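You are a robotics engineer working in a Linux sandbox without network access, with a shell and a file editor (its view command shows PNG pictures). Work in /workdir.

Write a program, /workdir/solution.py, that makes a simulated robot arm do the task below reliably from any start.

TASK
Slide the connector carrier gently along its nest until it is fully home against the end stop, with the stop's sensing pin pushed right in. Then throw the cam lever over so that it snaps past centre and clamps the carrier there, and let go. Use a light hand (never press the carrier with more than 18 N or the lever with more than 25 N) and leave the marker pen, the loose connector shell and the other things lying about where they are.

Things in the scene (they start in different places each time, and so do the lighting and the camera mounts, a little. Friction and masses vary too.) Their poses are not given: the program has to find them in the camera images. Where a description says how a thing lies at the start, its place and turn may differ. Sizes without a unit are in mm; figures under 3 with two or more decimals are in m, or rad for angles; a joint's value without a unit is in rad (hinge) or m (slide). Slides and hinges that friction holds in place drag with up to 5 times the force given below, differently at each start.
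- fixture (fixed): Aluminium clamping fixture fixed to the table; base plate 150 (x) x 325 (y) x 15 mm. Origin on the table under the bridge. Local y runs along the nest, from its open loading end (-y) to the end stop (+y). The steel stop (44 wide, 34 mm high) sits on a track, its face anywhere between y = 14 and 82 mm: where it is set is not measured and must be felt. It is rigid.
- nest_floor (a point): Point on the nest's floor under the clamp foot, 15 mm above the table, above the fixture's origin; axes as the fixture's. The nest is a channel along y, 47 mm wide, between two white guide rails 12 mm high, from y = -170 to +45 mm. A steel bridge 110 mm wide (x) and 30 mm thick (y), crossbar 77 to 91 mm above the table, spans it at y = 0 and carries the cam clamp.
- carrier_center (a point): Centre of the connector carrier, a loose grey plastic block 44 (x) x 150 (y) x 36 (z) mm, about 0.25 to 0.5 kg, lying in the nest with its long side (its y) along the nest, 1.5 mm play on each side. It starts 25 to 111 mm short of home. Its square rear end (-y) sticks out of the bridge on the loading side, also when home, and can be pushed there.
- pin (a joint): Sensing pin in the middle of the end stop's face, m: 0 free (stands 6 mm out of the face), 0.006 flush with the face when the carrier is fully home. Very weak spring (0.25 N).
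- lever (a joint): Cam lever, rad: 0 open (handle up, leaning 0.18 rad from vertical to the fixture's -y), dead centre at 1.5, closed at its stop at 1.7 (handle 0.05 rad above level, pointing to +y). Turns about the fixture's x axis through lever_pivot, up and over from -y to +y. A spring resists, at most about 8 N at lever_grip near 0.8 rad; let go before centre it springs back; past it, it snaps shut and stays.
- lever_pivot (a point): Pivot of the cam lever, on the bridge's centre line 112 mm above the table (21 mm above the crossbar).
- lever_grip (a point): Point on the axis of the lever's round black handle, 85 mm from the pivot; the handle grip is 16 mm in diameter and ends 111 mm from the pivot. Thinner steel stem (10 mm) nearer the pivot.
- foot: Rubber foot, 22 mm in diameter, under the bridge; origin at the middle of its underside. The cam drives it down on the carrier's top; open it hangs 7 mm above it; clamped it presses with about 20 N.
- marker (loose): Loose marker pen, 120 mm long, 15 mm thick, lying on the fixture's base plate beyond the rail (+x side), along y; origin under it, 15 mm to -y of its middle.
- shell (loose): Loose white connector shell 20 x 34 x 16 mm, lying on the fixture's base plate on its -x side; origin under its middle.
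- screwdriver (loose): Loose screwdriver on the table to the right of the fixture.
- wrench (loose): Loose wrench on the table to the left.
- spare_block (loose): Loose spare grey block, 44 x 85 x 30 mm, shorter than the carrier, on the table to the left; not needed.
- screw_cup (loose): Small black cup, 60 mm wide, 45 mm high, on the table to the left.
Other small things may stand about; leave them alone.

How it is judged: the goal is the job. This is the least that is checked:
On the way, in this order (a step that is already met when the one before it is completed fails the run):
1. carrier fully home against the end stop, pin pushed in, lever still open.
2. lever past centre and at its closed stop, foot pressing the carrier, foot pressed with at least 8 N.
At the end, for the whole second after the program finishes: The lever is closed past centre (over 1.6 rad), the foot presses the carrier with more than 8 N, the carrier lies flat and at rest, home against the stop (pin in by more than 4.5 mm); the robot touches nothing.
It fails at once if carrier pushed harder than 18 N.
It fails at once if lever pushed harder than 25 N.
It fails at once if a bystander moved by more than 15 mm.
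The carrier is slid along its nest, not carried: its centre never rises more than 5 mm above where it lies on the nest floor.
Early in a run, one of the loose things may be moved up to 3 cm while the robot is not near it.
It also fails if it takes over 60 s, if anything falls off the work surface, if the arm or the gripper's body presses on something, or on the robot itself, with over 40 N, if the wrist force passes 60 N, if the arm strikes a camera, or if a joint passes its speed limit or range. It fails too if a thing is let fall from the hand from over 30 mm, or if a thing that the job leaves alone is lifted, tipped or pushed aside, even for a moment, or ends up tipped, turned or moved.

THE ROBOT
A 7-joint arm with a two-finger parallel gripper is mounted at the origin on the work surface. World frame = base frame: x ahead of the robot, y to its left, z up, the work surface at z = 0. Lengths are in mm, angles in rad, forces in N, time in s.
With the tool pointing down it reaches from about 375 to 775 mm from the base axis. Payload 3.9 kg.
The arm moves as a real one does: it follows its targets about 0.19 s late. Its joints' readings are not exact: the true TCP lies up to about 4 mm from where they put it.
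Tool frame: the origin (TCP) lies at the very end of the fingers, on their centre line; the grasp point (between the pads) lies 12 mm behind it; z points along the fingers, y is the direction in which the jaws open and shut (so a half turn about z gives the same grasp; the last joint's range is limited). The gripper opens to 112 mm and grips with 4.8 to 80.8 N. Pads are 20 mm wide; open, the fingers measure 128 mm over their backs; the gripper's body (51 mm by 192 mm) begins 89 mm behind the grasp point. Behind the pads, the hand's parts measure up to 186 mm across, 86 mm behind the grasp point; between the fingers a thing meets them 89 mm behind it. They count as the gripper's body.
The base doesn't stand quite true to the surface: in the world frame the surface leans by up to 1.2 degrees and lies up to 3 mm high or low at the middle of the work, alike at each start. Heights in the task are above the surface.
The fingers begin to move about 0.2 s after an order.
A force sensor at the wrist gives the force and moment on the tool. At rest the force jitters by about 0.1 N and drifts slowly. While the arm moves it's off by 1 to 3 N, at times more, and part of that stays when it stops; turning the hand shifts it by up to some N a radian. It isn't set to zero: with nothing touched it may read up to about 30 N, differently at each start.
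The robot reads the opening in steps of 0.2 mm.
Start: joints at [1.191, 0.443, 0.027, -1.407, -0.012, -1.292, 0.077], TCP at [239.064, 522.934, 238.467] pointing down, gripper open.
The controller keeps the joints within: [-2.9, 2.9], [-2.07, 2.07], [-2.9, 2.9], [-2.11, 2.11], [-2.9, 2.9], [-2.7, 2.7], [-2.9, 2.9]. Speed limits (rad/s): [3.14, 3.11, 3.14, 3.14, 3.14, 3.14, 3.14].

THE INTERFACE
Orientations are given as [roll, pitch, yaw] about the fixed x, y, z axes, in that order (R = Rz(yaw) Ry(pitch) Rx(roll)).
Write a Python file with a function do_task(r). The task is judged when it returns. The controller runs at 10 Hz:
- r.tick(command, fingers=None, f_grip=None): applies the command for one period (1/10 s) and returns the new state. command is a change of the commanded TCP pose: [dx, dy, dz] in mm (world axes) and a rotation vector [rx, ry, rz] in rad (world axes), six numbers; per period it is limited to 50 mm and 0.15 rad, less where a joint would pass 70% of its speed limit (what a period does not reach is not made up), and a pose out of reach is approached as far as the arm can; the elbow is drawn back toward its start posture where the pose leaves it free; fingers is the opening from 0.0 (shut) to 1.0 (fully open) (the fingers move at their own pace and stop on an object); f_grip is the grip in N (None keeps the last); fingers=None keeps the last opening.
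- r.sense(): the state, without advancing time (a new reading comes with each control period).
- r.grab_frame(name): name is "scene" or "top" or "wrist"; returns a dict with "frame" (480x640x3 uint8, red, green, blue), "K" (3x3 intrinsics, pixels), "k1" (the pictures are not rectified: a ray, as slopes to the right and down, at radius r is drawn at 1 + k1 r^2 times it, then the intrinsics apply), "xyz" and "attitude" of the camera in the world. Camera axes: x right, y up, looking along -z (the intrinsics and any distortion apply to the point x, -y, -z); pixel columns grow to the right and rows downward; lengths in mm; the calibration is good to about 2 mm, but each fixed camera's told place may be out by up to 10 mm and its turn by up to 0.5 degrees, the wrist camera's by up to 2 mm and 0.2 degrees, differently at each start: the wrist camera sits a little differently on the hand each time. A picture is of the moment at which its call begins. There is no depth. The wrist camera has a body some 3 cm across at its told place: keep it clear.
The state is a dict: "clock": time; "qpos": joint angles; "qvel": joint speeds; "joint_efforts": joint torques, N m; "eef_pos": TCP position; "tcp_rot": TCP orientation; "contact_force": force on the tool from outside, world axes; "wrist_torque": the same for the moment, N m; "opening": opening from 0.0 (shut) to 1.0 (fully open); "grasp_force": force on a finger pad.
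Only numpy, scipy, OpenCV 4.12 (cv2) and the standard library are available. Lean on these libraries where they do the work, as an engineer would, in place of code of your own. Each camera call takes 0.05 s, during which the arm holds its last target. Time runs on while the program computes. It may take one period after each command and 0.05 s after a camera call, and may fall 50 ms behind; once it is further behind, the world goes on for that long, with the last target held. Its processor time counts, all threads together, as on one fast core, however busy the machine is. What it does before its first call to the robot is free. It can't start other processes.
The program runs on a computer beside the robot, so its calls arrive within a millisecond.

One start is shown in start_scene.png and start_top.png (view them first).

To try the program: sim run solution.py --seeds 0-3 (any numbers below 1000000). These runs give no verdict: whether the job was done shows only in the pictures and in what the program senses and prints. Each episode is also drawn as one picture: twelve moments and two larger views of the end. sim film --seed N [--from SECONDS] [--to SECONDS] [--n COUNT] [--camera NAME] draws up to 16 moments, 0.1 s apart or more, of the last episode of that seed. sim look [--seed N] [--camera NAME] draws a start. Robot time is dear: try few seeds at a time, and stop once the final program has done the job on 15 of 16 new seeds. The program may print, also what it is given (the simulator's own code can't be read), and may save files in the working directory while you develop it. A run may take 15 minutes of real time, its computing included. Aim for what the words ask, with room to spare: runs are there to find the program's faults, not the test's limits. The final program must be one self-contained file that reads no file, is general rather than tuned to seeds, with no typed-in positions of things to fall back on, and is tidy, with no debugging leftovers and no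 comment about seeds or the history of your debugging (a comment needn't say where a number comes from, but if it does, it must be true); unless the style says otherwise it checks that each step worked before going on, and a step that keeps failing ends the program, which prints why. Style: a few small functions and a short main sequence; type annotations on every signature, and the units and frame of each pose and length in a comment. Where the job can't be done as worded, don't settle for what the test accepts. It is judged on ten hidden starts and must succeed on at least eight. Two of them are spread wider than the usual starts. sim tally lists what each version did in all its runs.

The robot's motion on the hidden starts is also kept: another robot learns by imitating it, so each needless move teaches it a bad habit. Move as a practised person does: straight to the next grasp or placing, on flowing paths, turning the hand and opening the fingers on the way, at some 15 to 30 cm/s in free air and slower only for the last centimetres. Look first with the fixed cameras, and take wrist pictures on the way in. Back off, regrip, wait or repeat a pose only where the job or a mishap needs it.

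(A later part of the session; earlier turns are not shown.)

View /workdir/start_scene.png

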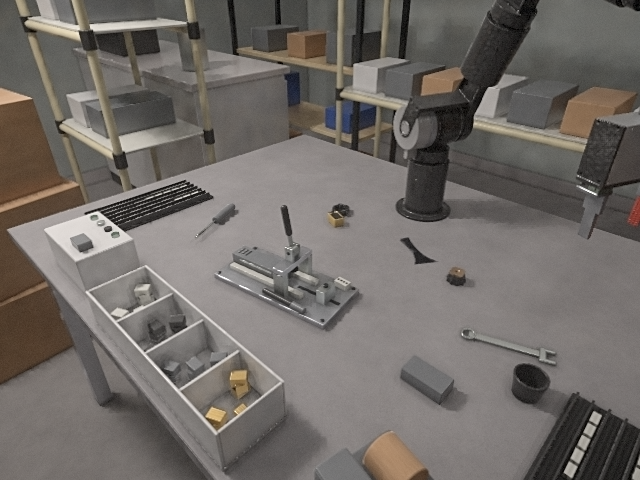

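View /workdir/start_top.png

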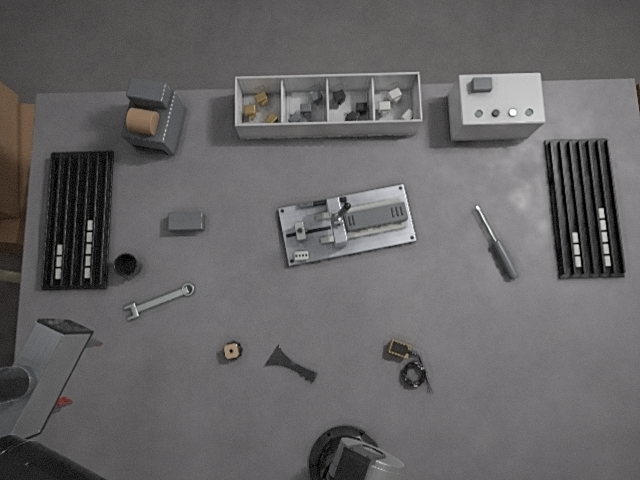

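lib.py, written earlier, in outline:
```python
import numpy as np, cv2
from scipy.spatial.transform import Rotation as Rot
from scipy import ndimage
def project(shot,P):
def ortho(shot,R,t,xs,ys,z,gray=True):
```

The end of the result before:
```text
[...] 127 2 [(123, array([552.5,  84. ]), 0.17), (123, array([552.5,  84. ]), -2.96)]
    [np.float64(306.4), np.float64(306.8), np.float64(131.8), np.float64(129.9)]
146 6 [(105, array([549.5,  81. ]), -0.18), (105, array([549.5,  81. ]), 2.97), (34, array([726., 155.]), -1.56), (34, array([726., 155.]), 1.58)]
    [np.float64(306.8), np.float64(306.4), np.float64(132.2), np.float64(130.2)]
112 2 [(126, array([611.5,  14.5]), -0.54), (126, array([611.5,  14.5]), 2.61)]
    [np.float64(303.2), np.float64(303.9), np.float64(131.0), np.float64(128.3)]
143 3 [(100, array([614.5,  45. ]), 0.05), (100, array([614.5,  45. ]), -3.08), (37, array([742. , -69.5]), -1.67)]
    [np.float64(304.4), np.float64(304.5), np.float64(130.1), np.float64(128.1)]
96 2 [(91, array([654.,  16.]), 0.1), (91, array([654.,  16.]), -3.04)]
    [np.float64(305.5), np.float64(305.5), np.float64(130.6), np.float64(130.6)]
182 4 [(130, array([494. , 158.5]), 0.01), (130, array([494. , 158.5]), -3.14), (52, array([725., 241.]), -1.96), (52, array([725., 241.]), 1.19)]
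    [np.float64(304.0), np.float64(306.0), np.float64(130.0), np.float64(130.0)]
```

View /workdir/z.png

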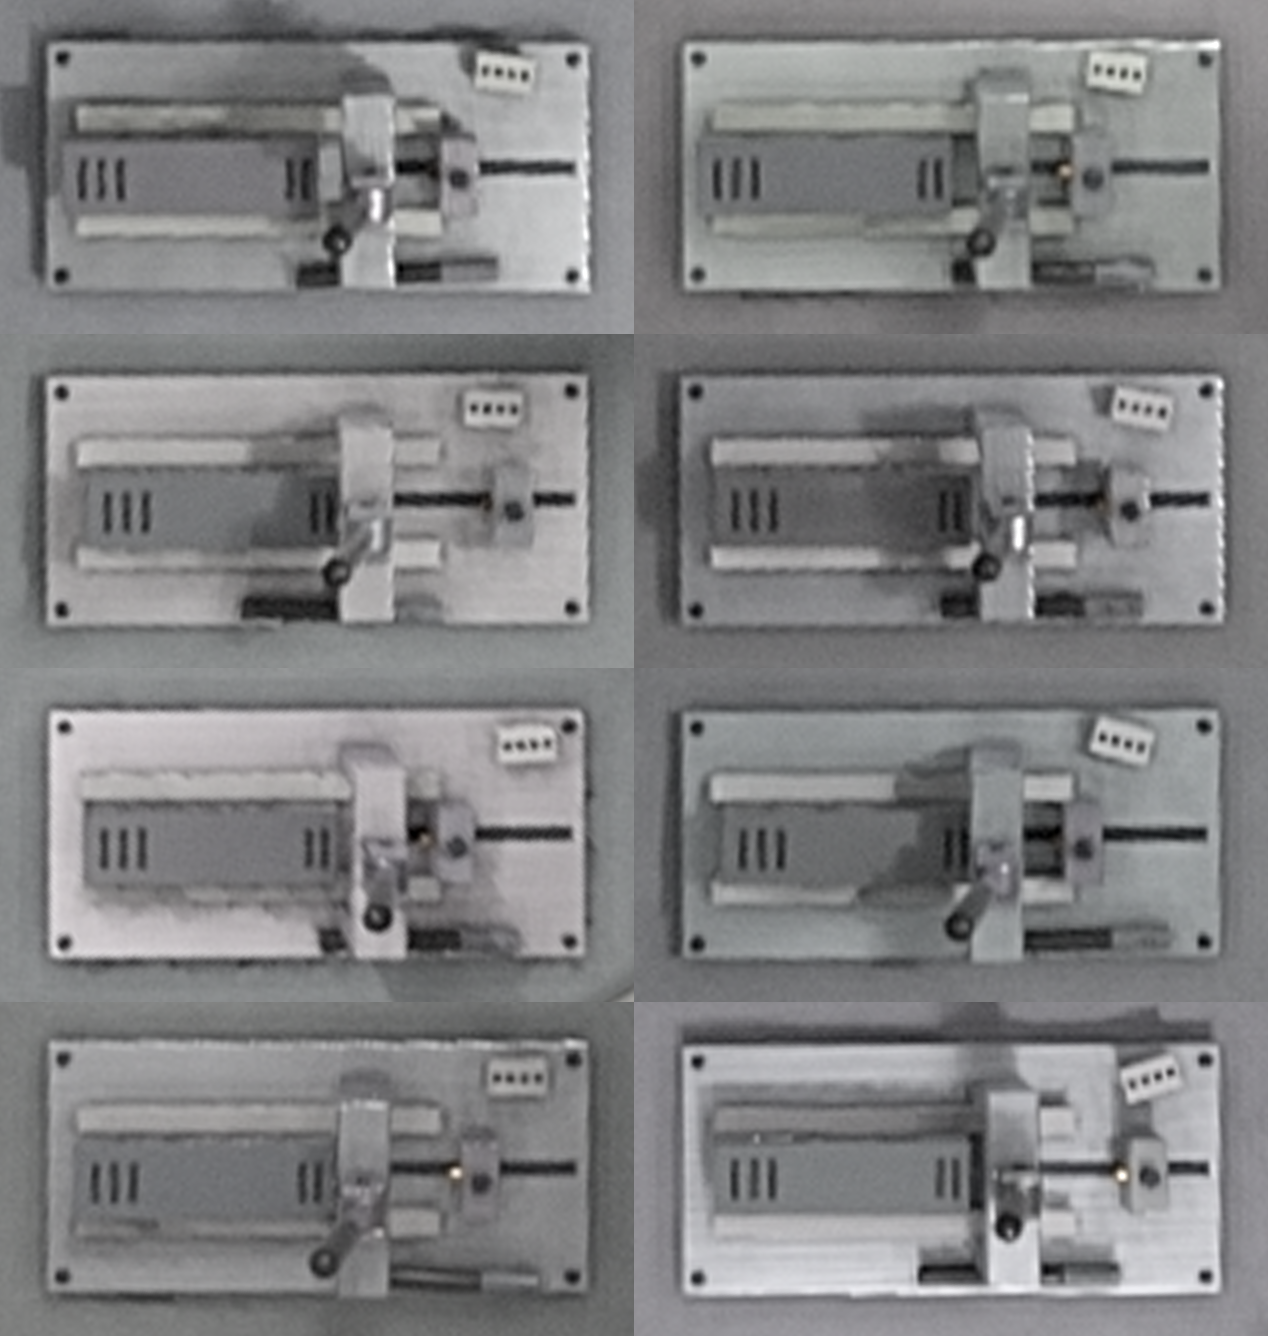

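```bash
cd /workdir; (cat lib.py; cat <<'E'
import pickle,time
from scipy.interpolate import BPoly
def do_task(r):
    top=r.grab_frame('top');o,n=coarse(top,305,130)
    a=[b for b in o[:2] if abs(b[2])<1.5][0]
    F=Rot.from_euler('z',a[2]);t=np.r_[a[1],0]+F.apply([0,27.5,0])
    s=r.sense();p=s['eef_pos'].copy();R=Rot.from_euler('xyz',s['tcp_rot'])
    G=F*Rot.from_euler('x',.4)*Rot.from_euler('xyz',[np.pi,0,np.pi/2])
    W=lambda *v:t+F.apply(v)
    B=BPoly(np.array([p,W(-60,60,330),W(0,-215,330),W(0,-215,45)])[:,None],[0,1])
    R0=R;rv=(G*R0.inv()).as_rotvec();t0=s['clock'];T=4.5;shots=[];log=[]
    for k in range(52):
        u=min((r.sense()['clock']+.1-t0)/T,1);u=u*u*(3-2*u)
        q=B(u);Q=Rot.from_rotvec(rv*min(1,u*1.3))*R0
        s=r.tick(np.r_[q-p,(Q*R.inv()).as_rotvec()],fingers=0.0);p=q;R=Q
        log.append((s,p))
        if k%4==3: shots.append((r.grab_frame('wrist'),s))
    print(s,p)
    pickle.dump(dict(top=top,shots=shots,log=log,F=F.as_matrix(),t=t,scene=r.grab_frame('scene')),open(f'/workdir/d/f{time.time_ns()}.pkl','wb'))
E
) > fly.py; sim run fly.py --seeds 4-5; ls pics d
cat > v3.py <<'E'
from lib import *
import pickle,glob
np.set_printoptions(precision=2,suppress=True,linewidth=200)
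f=sorted(glob.glob('d/f*.pkl'))[0];d=pickle.load(open(f,'rb'))
ims=[s[0]['frame'][...,::-1] for s in d['shots']][1:13]
cv2.imwrite('z.png',np.vstack([np.hstack(ims[i:i+3]) for i in range(0,12,3)]))
for s,p in d['log']:print(round(s['clock'],2),s['eef_pos'],p-s['eef_pos'],s['contact_force'],s['qpos'],round(s['opening'],2))
E
python3 v3.py
```

View /workdir/z.png

```text
seed 4: ran (7.25 s)
  peaks (forces smoothed over 0.04 s; joint_speed as a share of its limit): {'wrist_N': 1.27, 'joint_speed': 0.27}
  printed:
    {'clock': 5.85, 'qpos': array([-0.48604936,  0.59365433,  0.01720243, -1.77048878,  0.54430734,
           -0.82665693, -1.88556181]), 'qvel': array([-0.03105318, -0.01057004,  0.04502221, -0.01171964, -0.0317949 ,
            0.01211561,  0.02574047]), 'joint_efforts': array([ -9.6125399 , -51.44906446,   4.88753879,   3.46696264,
            -1.55998304,   0.9919143 ,   0.49477926]), 'eef_pos': array([ 515.18613973, -145.91513437,   45.53459921]), 'tcp_rot': array([-3.14137881, -0.40142944,  1.03020948]), 'contact_force': array([-8.0623889 , -0.44054979, -2.87942976]), 'wrist_torque': array([-0.38335664,  0.49005105, -0.00785036]), 'grasp_force': 0.0, 'opening': 0.004228367528991971} [ 515.03204586 -146.27992357   45.        ]
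seed 5: ran (7.25 s)
  peaks (forces smoothed over 0.04 s; joint_speed as a share of its limit): {'wrist_N': 1.41, 'joint_speed': 0.36}
  printed:
    {'clock': 5.85, 'qpos': array([-0.45178887,  0.85654958,  0.16353438, -1.23546507,  0.26293971,
           -1.22498009, -2.06854701]), 'qvel': array([-0.01954899, -0.01365764,  0.03619309, -0.00578172, -0.02461447,
            0.00565489,  0.01398698]), 'joint_efforts': array([ -9.39852752, -62.65629984,   5.60766573,   5.2409763 ,
            -1.55148489,   0.81146367,   0.48102598]), 'eef_pos': array([ 624.15676047, -141.90745602,   44.91613822]), 'tcp_rot': array([-3.14062412, -0.40196576,  1.62332093]), 'contact_force': array([ 1.58725705, -9.54744607, -0.91986953]), 'wrist_torque': array([-1.04549227, -0.15277507,  0.31819781]), 'grasp_force': 0.0, 'opening': 0.004228367528991971} [ 624.41986259 -142.73740632   45.        ]
seed 4 drawn, picture: /workdir/pics/film_10_4.png
seed 5 drawn, picture: /workdir/pics/film_10_5.png
2 run
d:
f1799225171120735818.pkl
f1799225171335731236.pkl
p1799224994551315453.pkl
p1799224994652822367.pkl
p1799224994660167226.pkl
p1799224994681430135.pkl
p1799224996938987460.pkl
p1799224996965841729.pkl
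p1799224997136991519.pkl
p1799224997191585305.pkl

pics:
film_10_4.png
film_10_5.png
0.15 [238.87 522.64 237.83] [ 1.37 -1.74  0.39] [ 1.35 -7.95 -1.5 ] [ 1.19  0.44  0.03 -1.41 -0.01 -1.29  0.08] 1.0
0.25 [238.88 522.64 237.85] [ 5.33 -6.8   1.54] [ 1.4  -8.36 -1.61] [ 1.19  0.44  0.03 -1.41 -0.01 -1.29  0.08] 1.0
0.35 [240.1  521.59 238.48] [ 10.55 -13.96   2.81] [ 1.   -7.04 -1.56] [ 1.19  0.44  0.03 -1.41 -0.01 -1.29  0.07] 0.93
0.45 [244.63 515.9  239.79] [ 14.7  -19.45   4.05] [ 0.62 -7.22 -1.33] [ 1.18  0.43  0.02 -1.42 -0.01 -1.29  0.05] 0.82
0.6 [255.73 502.08 243.42] [ 20.37 -27.47   5.29] [ 1.03 -7.36 -1.8 ] [ 1.16  0.41  0.02 -1.44 -0.   -1.28  0.02] 0.66
0.7 [265.21 489.83 246.15] [ 24.21 -32.85   6.38] [ 1.42 -7.67 -1.49] [ 1.14  0.39  0.01 -1.46  0.   -1.27 -0.02] 0.55
0.8 [278.24 473.17 250.02] [ 25.93 -36.01   6.68] [ 1.67 -6.6  -2.19] [ 1.11  0.37 -0.   -1.48  0.01 -1.26 -0.07] 0.44
0.9 [292.29 454.9  254.26] [ 27.82 -39.5    6.85] [ 1.73 -7.59 -2.04] [ 1.07  0.35 -0.01 -1.51  0.02 -1.26 -0.12] 0.32
1.05 [313.33 426.68 260.39] [ 32.34 -47.04   7.53] [-0.46 -7.5  -1.14] [ 1.02  0.32 -0.03 -1.54  0.03 -1.25 -0.21] 0.16
1.15 [328.61 405.63 264.28] [ 34.86 -51.55   8.15] [ 0.55 -7.15  0.52] [ 0.98  0.3  -0.04 -1.55  0.04 -1.24 -0.29] 0.05
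1.25 [347.8  379.05 269.37] [ 33.81 -51.6    7.4 ] [ 0.22 -7.88 -0.68] [ 0.93  0.28 -0.06 -1.57  0.06 -1.24 -0.37] 0.01
1.35 [366.49 352.4  274.22] [ 33.37 -52.43   6.61] [ 0.84 -8.17 -2.36] [ 0.87  0.26 -0.08 -1.58  0.07 -1.24 -0.46] 0.0
1.5 [392.69 315.5  280.3 ] [ 34.34 -57.75   5.79] [ 0.3  -8.61 -1.4 ] [ 0.79  0.24 -0.1  -1.58  0.1  -1.24 -0.6 ] 0.0
1.6 [409.35 289.77 282.6 ] [ 35.39 -60.48   6.28] [ 1.91 -5.93 -2.52] [ 0.73  0.24 -0.11 -1.58  0.12 -1.24 -0.7 ] 0.0
1.7 [427.69 257.84 285.03] [ 34.25 -57.     5.92] [ 0.77 -8.06 -1.89] [ 0.65  0.24 -0.13 -1.58  0.14 -1.25 -0.81] 0.0
1.8 [446.02 228.11 290.5 ] [ 32.47 -55.49   1.7 ] [ 1.37 -9.54 -1.68] [ 0.58  0.24 -0.14 -1.56  0.17 -1.27 -0.92] 0.0
1.95 [469.58 188.04 294.82] [ 32.29 -56.82  -2.51] [ 0.71 -8.55 -0.89] [ 0.47  0.25 -0.16 -1.54  0.2  -1.29 -1.06] 0.0
2.05 [484.77 162.59 295.92] [ 31.59 -58.07  -4.85] [ 2.82 -8.   -0.36] [ 0.4   0.27 -0.16 -1.51  0.23 -1.3  -1.17] 0.0
2.15 [501.73 132.47 295.64] [ 28.17 -53.72  -6.95] [ 1.36 -7.74  0.03] [ 0.32  0.29 -0.16 -1.48  0.25 -1.32 -1.27] 0.0
2.25 [516.8  102.69 294.26] [ 25.62 -48.59  -9.16] [ 0.24 -8.84 -0.85] [ 0.24  0.32 -0.16 -1.45  0.27 -1.34 -1.37] 0.0
2.4 [535.08  64.32 290.48] [ 24.21 -44.84 -13.08] [  0.32 -10.1   -1.23] [ 0.14  0.36 -0.15 -1.41  0.3  -1.37 -1.48] 0.0
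2.5 [546.56  42.48 287.22] [ 22.67 -44.31 -16.54] [ 1.15 -8.42 -0.25] [ 0.08  0.39 -0.14 -1.38  0.32 -1.39 -1.56] 0.0
2.6 [558.57  17.54 281.13] [ 19.58 -39.17 -18.44] [ 2.33 -8.96 -0.4 ] [ 0.01  0.42 -0.13 -1.34  0.33 -1.4  -1.63] 0.0
2.7 [568.69  -5.06 273.81] [ 17.38 -34.79 -20.32] [ 1.97 -8.7  -0.69] [-0.05  0.46 -0.11 -1.31  0.34 -1.42 -1.7 ] 0.0
2.85 [580.54 -32.87 261.97] [ 15.63 -31.21 -24.49] [ 1.16 -8.73 -1.58] [-0.13  0.5  -0.08 -1.27  0.35 -1.43 -1.78] 0.0
2.95 [587.94 -49.01 253.39] [ 13.85 -29.15 -27.9 ] [ 2.16 -8.9  -0.39] [-0.17  0.53 -0.06 -1.25  0.36 -1.44 -1.83] 0.0
3.05 [595.05 -66.37 241.26] [ 11.53 -24.23 -28.71] [ 1.62 -9.6  -2.39] [-0.22  0.57 -0.04 -1.22  0.36 -1.45 -1.88] 0.0
3.15 [600.74 -81.34 228.43] [  9.87 -20.08 -29.59] [  1.02 -10.58  -1.17] [-0.26  0.6  -0.02 -1.2   0.36 -1.46 -1.92] 0.0
3.3 [607.1  -98.1  209.97] [  8.29 -16.67 -32.83] [ 1.03 -9.51  0.62] [-0.31  0.65  0.01 -1.18  0.36 -1.46 -1.98] 0.0
3.4 [ 610.18 -104.86  196.84] [  7.64 -17.01 -34.63] [ 0.6  -8.92 -1.09] [-0.33  0.67  0.02 -1.17  0.36 -1.45 -2.  ] 0.0
3.5 [ 614.24 -113.51  179.13] [  5.51 -14.13 -31.97] [ 0.74 -9.86 -2.14] [-0.35  0.7   0.03 -1.16  0.35 -1.44 -2.02] 0.0
3.6 [ 617.3  -120.87  162.18] [  3.93 -11.34 -29.95] [ 0.47 -8.44 -1.99] [-0.36  0.73  0.04 -1.16  0.35 -1.42 -2.03] 0.0
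3.75 [ 622.13 -129.34  141.9 ] [  0.63  -7.79 -31.3 ] [ 1.75 -9.9  -1.22] [-0.38  0.76  0.06 -1.16  0.34 -1.39 -2.05] 0.0
3.85 [ 623.73 -133.32  127.94] [ -0.31  -6.01 -30.87] [  1.47 -10.13  -1.94] [-0.39  0.77  0.06 -1.17  0.33 -1.37 -2.06] 0.0
3.95 [ 623.77 -136.33  111.6 ] [  0.11  -4.5  -27.05] [ 0.67 -9.01 -1.28] [-0.39  0.79  0.07 -1.18  0.33 -1.34 -2.07] 0.0
4.05 [ 623.87 -138.49   97.  ] [  0.28  -3.29 -23.68] [ 2.15 -9.62 -0.83] [-0.4   0.81  0.08 -1.19  0.32 -1.32 -2.07] 0.0
4.2 [ 623.99 -140.29   79.84] [  0.36  -2.2  -20.38] [ 0.89 -9.24 -1.24] [-0.41  0.83  0.09 -1.2   0.32 -1.29 -2.08] 0.0
4.3 [ 624.51 -141.29   70.36] [ -0.1   -1.38 -17.8 ] [ 0.56 -9.21 -0.66] [-0.41  0.84  0.1  -1.2   0.31 -1.28 -2.09] 0.0
4.4 [ 624.38 -141.62   60.84] [  0.04  -1.11 -13.06] [ 2.07 -9.09 -1.31] [-0.42  0.85  0.1  -1.21  0.31 -1.26 -2.09] 0.0
4.5 [ 624.26 -141.78   53.69] [ 0.16 -0.96 -8.37] [ 1.18 -8.71 -1.74] [-0.42  0.85  0.11 -1.22  0.3  -1.25 -2.09] 0.0
4.65 [ 624.28 -141.89   47.87] [ 0.14 -0.84 -2.87] [ 1.64 -8.88 -1.76] [-0.43  0.86  0.12 -1.22  0.3  -1.24 -2.09] 0.0
4.75 [ 624.37 -142.06   46.58] [ 0.05 -0.68 -1.58] [ 1.33 -8.89 -1.45] [-0.43  0.86  0.12 -1.22  0.3  -1.23 -2.09] 0.0
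4.85 [ 624.39 -142.02   45.94] [ 0.03 -0.72 -0.94] [ 1.18 -8.97 -1.53] [-0.43  0.86  0.12 -1.23  0.29 -1.23 -2.09] 0.0
4.95 [ 624.28 -142.     45.38] [ 0.14 -0.74 -0.38] [ 1.11 -8.81 -1.44] [-0.43  0.86  0.13 -1.23  0.29 -1.23 -2.09] 0.0
5.1 [ 624.08 -141.87   44.77] [ 0.34 -0.87  0.23] [ 1.44 -8.5  -1.39] [-0.44  0.86  0.14 -1.23  0.28 -1.23 -2.08] 0.0
5.2 [ 623.97 -141.88   44.42] [ 0.45 -0.86  0.58] [ 1.22 -8.91 -1.16] [-0.44  0.86  0.14 -1.23  0.28 -1.23 -2.08] 0.0
5.3 [ 623.85 -141.79   44.04] [ 0.57 -0.95  0.96] [ 1.59 -9.06 -1.48] [-0.44  0.86  0.14 -1.23  0.28 -1.23 -2.08] 0.0
5.4 [ 623.7  -141.7    43.66] [ 0.72 -1.04  1.34] [ 1.44 -9.01 -1.72] [-0.44  0.86  0.15 -1.23  0.27 -1.23 -2.08] 0.0
5.55 [ 623.53 -141.63   43.15] [ 0.89 -1.11  1.85] [ 1.79 -9.28 -1.75] [-0.45  0.86  0.15 -1.23  0.27 -1.23 -2.07] 0.0
5.65 [ 623.49 -141.64   43.17] [ 0.93 -1.1   1.83] [ 1.22 -9.3  -1.99] [-0.45  0.86  0.16 -1.23  0.27 -1.23 -2.07] 0.0
5.75 [ 623.84 -141.8    44.09] [ 0.58 -0.94  0.91] [ 1.73 -8.99 -1.36] [-0.45  0.86  0.16 -1.23  0.27 -1.23 -2.07] 0.0
5.85 [ 624.16 -141.91   44.92] [ 0.26 -0.83  0.08] [ 1.59 -9.55 -0.92] [-0.45  0.86  0.16 -1.24  0.26 -1.22 -2.07] 0.0
```

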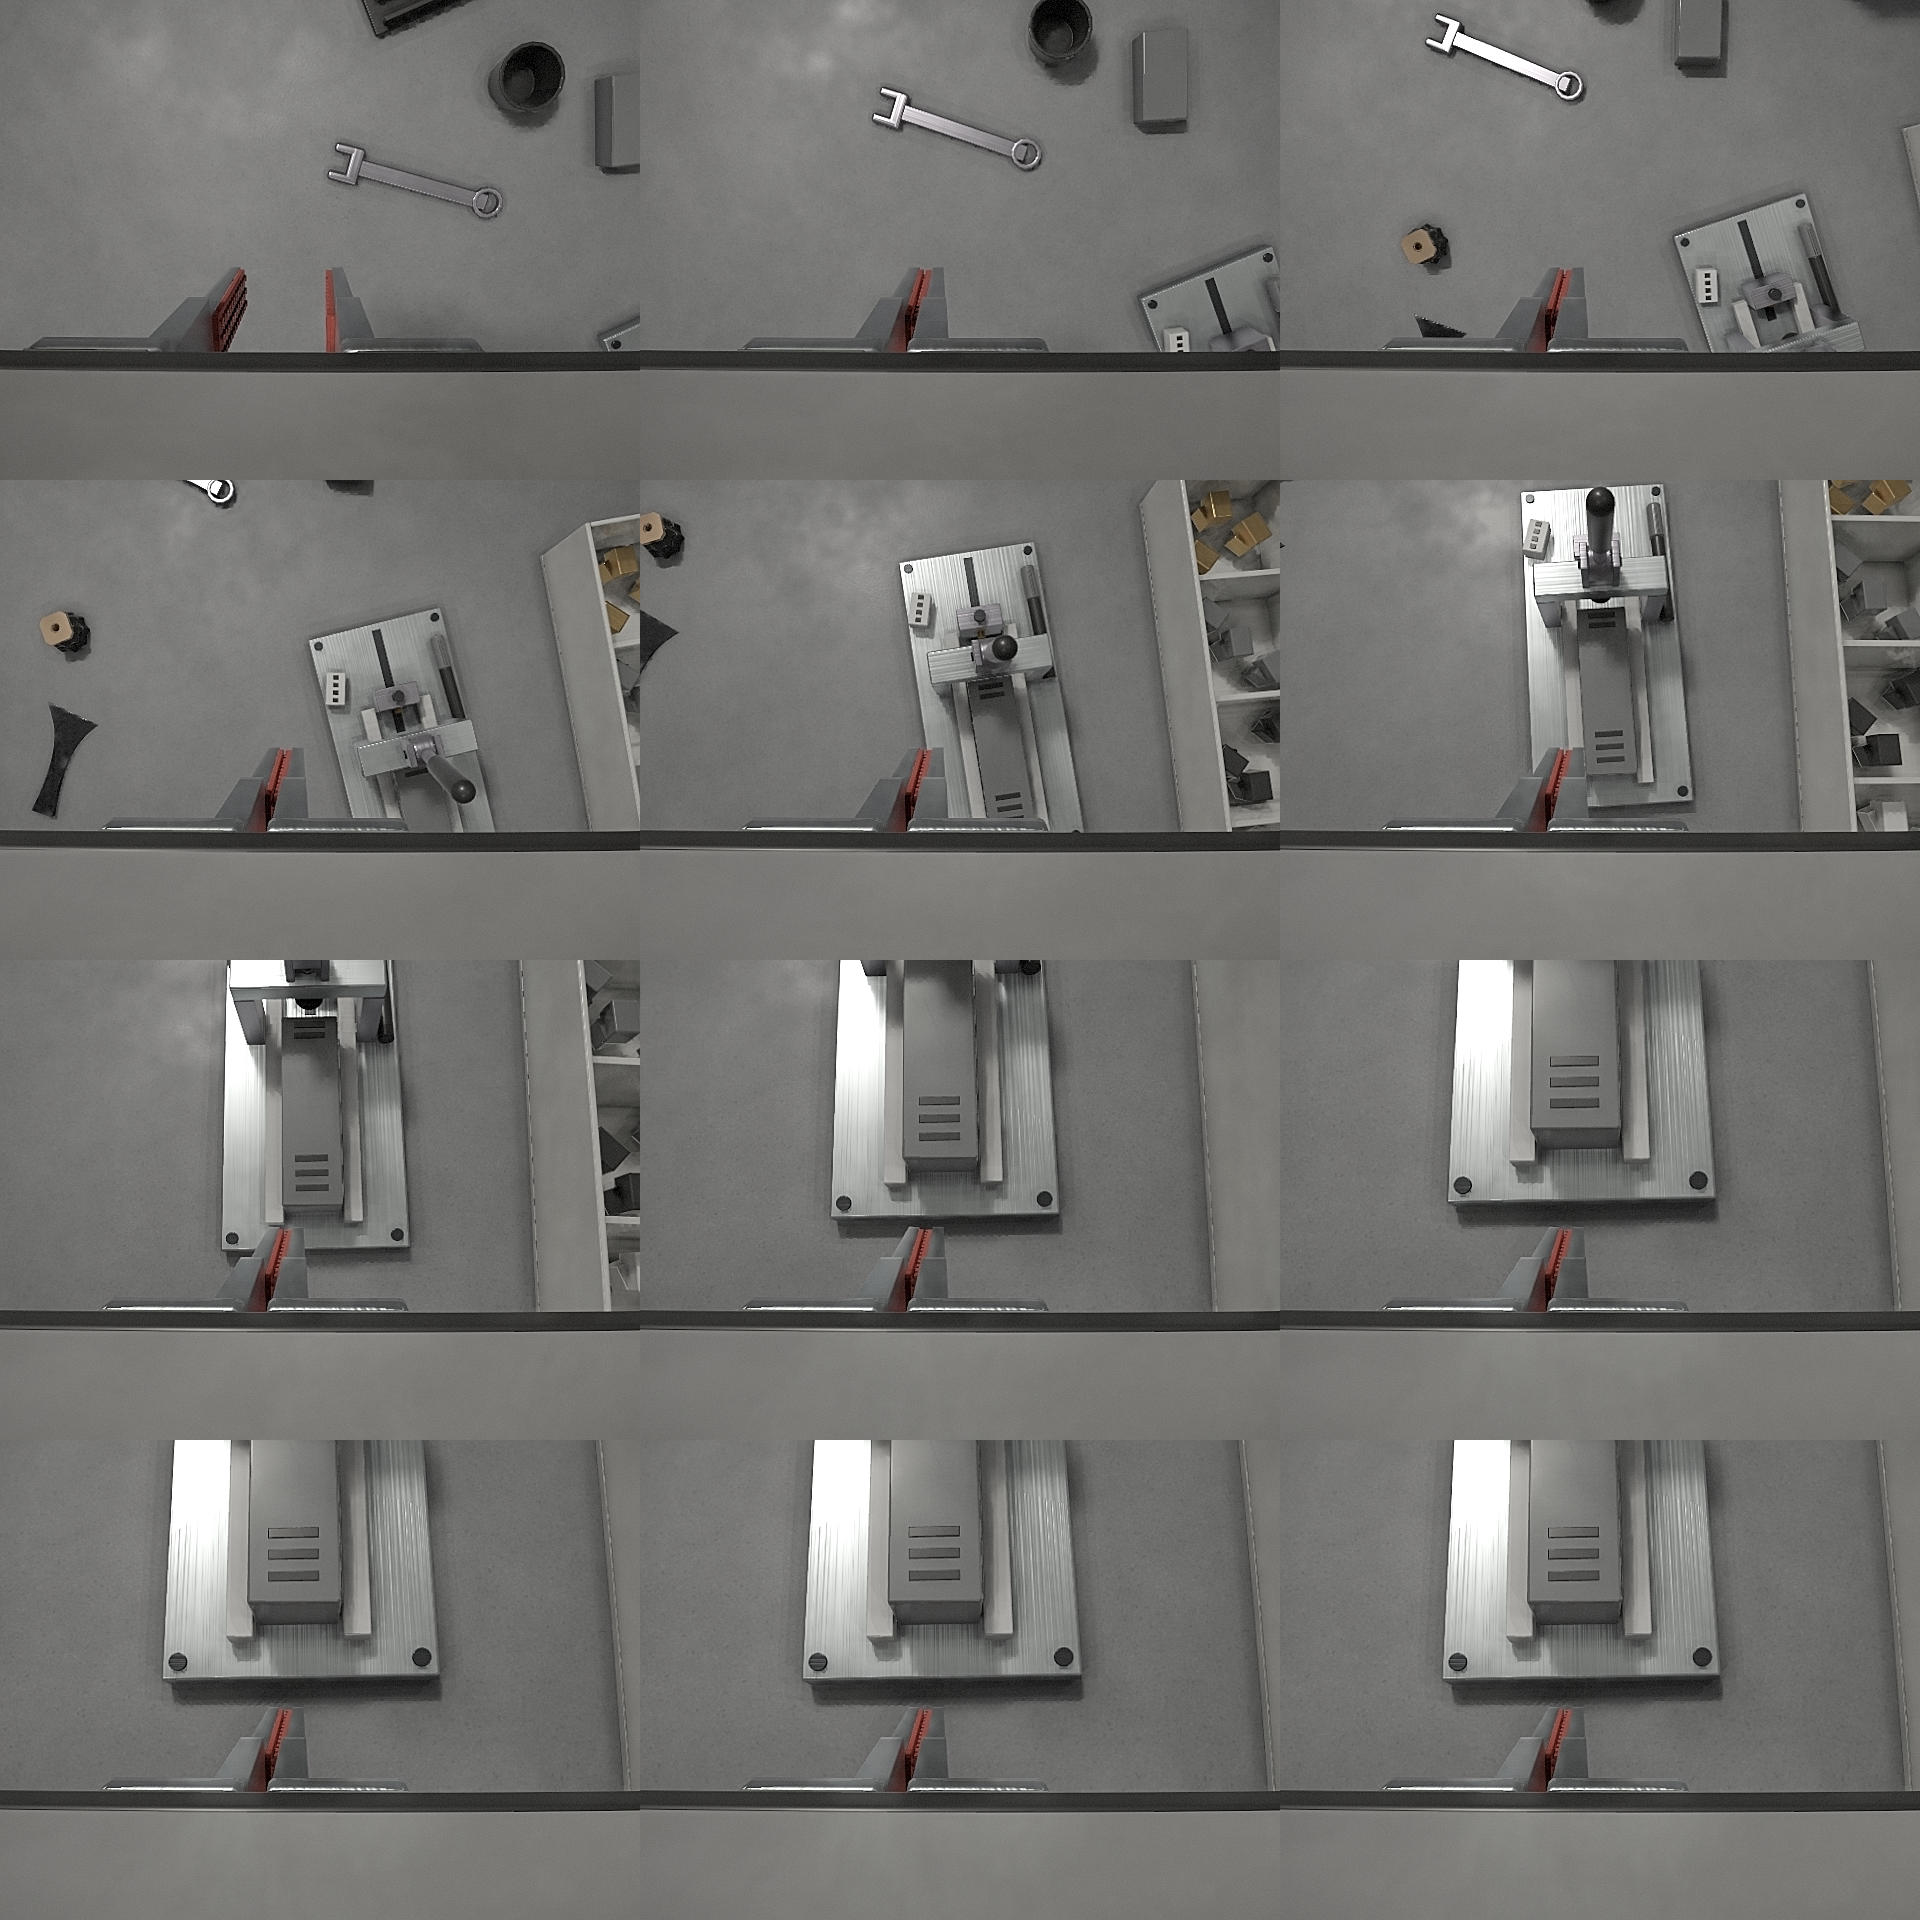

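```bash
cd /workdir; cat > v4.py <<'E'
from lib import *
import pickle,glob
from scipy.optimize import least_squares
np.set_printoptions(precision=2,suppress=True,linewidth=200)
SC=np.array([[-65,125,16],[65,125,16],[-65,-180,16],[65,-180,16.]])
g=np.arange(-8,8.1,.5);X,Y=np.meshgrid(g,g);disc=np.clip(np.hypot(X,Y)-4.5,0,1).astype(np.float32)
rows=[]
for f in sorted(glob.glob('d/f*.pkl')):
    d=pickle.load(open(f,'rb'));R,t=d['F'],d['t'];obs=[]
    for k,(sh,s) in enumerate(d['shots'][:10]):
        for i,c in enumerate(SC):
            uv=project(sh,R@c+t)
            if not(10<uv[0]<630 and 5<uv[1]<335):continue
            w=np.arange(-28,28.1,.5)
            im=ortho(sh,R,t,c[0]+w,c[1]+w,c[2]).astype(np.float32)
            m=cv2.matchTemplate(im,disc,cv2.TM_CCOEFF_NORMED);a,b=np.unravel_index(m.argmax(),m.shape)
            off=np.array([a*.5-20,b*.5-20,0]);print(k,i,uv,off,m.max())
            if m.max()>.7: obs.append((sh,c,project(sh,R@(c+off)+t)))
    def res(x):
        Q=R@Rot.from_rotvec(x[3:]).as_matrix()
        return np.concatenate([project(sh,Q@c+t+x[:3])-uv for sh,c,uv in obs])
    o=least_squares(res,np.zeros(6),loss='soft_l1');print(o.x[:3],o.x[3:]*1000,o.fun.reshape(-1,2).T)
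    Q=R@Rot.from_rotvec(o.x[3:]).as_matrix();T=t+o.x[:3]
    for k,z in((4,49),(5,49),(6,51),(8,51)):
        im=ortho(d['shots'][k][0],Q,T,np.arange(-40,40,.25),np.arange(-200,140,.25),z,False)
        for y in range(-200,140,10):cv2.line(im,((y+200)*4,0),((y+200)*4,25 if y%50==0 else 10),(0,0,255))
        rows.append(im[40:-40]);rows[-1][:25]=im[:25]
cv2.imwrite('z.png',np.vstack(rows))
E
python3 v4.py
```

View /workdir/z.png

```text
2 0 [510.93 309.16] [3. 5. 0.] 0.95555216
2 1 [626.7  264.98] [3. 8. 0.] 0.9141732
3 0 [403.43 246.51] [2.5 4.5 0. ] 0.94485235
3 1 [519.36 210.29] [2.5 7.  0. ] 0.95525485
4 0 [317.5  169.94] [1.5 4.  0. ] 0.9584984
4 1 [433.94 143.43] [2. 7. 0.] 0.9586845
5 0 [267.58  92.05] [1. 4. 0.] 0.9262885
5 1 [387.19  76.07] [1.  6.5 0. ] 0.9282379
6 0 [249.34  21.85] [0.5 3.5 0. ] 0.8585597
6 1 [375.47  16.82] [0.5 6.5 0. ] 0.91122884
6 2 [255.9  323.59] [ 10. -11.   0.] 0.50019586
6 3 [394.94 317.56] [7.5 6.  0. ] 0.96679544
7 2 [224.82 282.68] [5.5 3.5 0. ] 0.9445074
7 3 [388.44 282.38] [7.  6.5 0. ] 0.9654755
8 2 [195.55 248.72] [5.  3.5 0. ] 0.9118872
8 3 [394.09 248.7 ] [6.5 6.5 0. ] 0.9430572
9 2 [173.74 232.09] [5. 4. 0.] 0.9041501
9 3 [406.34 232.04] [7. 7. 0.] 0.9260315
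[3.19 4.96 1.74] [ -9.48 -10.72  15.52] [[-1.2  -0.2  -0.88 -0.29 -0.11 -0.11  0.35  0.54  0.84  0.98 -0.74  0.03 -0.3   0.54  0.51  0.36 -0.03]
 [ 1.42  2.6   0.83  1.3   0.14  0.86  0.1  -0.03 -0.31 -0.28  0.27 -0.83  0.23 -1.33 -0.24 -0.88  0.27]]
2 0 [589.02 261.39] [3.5 9.5 0. ] 0.92793995
3 0 [474.93 196.9 ] [3.5 8.  0. ] 0.95189124
3 1 [592.11 205.92] [ 4.  11.5  0. ] 0.9389597
4 0 [380.21 131.81] [3. 7. 0.] 0.94446886
4 1 [497.99 138.47] [ 3.5 10.5  0. ] 0.9568592
5 0 [311.33  73.14] [2.5 6.  0. ] 0.8990587
5 1 [430.97  77.01] [2.5 9.5 0. ] 0.9547923
6 0 [262.42  18.38] [1.5 7.5 0. ] 0.5013491
6 1 [387.13  19.59] [2.  9.5 0. ] 0.94432336
6 2 [255.17 316.59] [ 10.5 -19.    0. ] 0.57703584
6 3 [393.48 316.86] [10.5  9.   0. ] 0.963986
7 2 [222.01 276.27] [9. 6. 0.] 0.9547455
7 3 [382.95 275.45] [10.   9.5  0. ] 0.9661072
8 2 [196.27 247.94] [8.5 6.5 0. ] 0.94388336
8 3 [394.82 247.85] [9.5 9.5 0. ] 0.9463541
9 2 [173.89 231.35] [8.5 6.5 0. ] 0.9570088
9 3 [406.45 231.27] [10. 10.  0.] 0.94070536
[8.63 3.8  1.8 ] [-3.76 -3.29 21.71] [[-0.64 -0.52 -0.57 -0.16 -0.23  0.18  0.52  0.88 -0.72 -0.13 -0.29  0.36  0.49  0.23 -0.12]
 [ 3.05  1.49  2.08  0.36  0.87 -0.74 -0.31 -0.62 -0.17 -0.75  0.01 -0.41 -0.29 -0.64  0.32]]
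```

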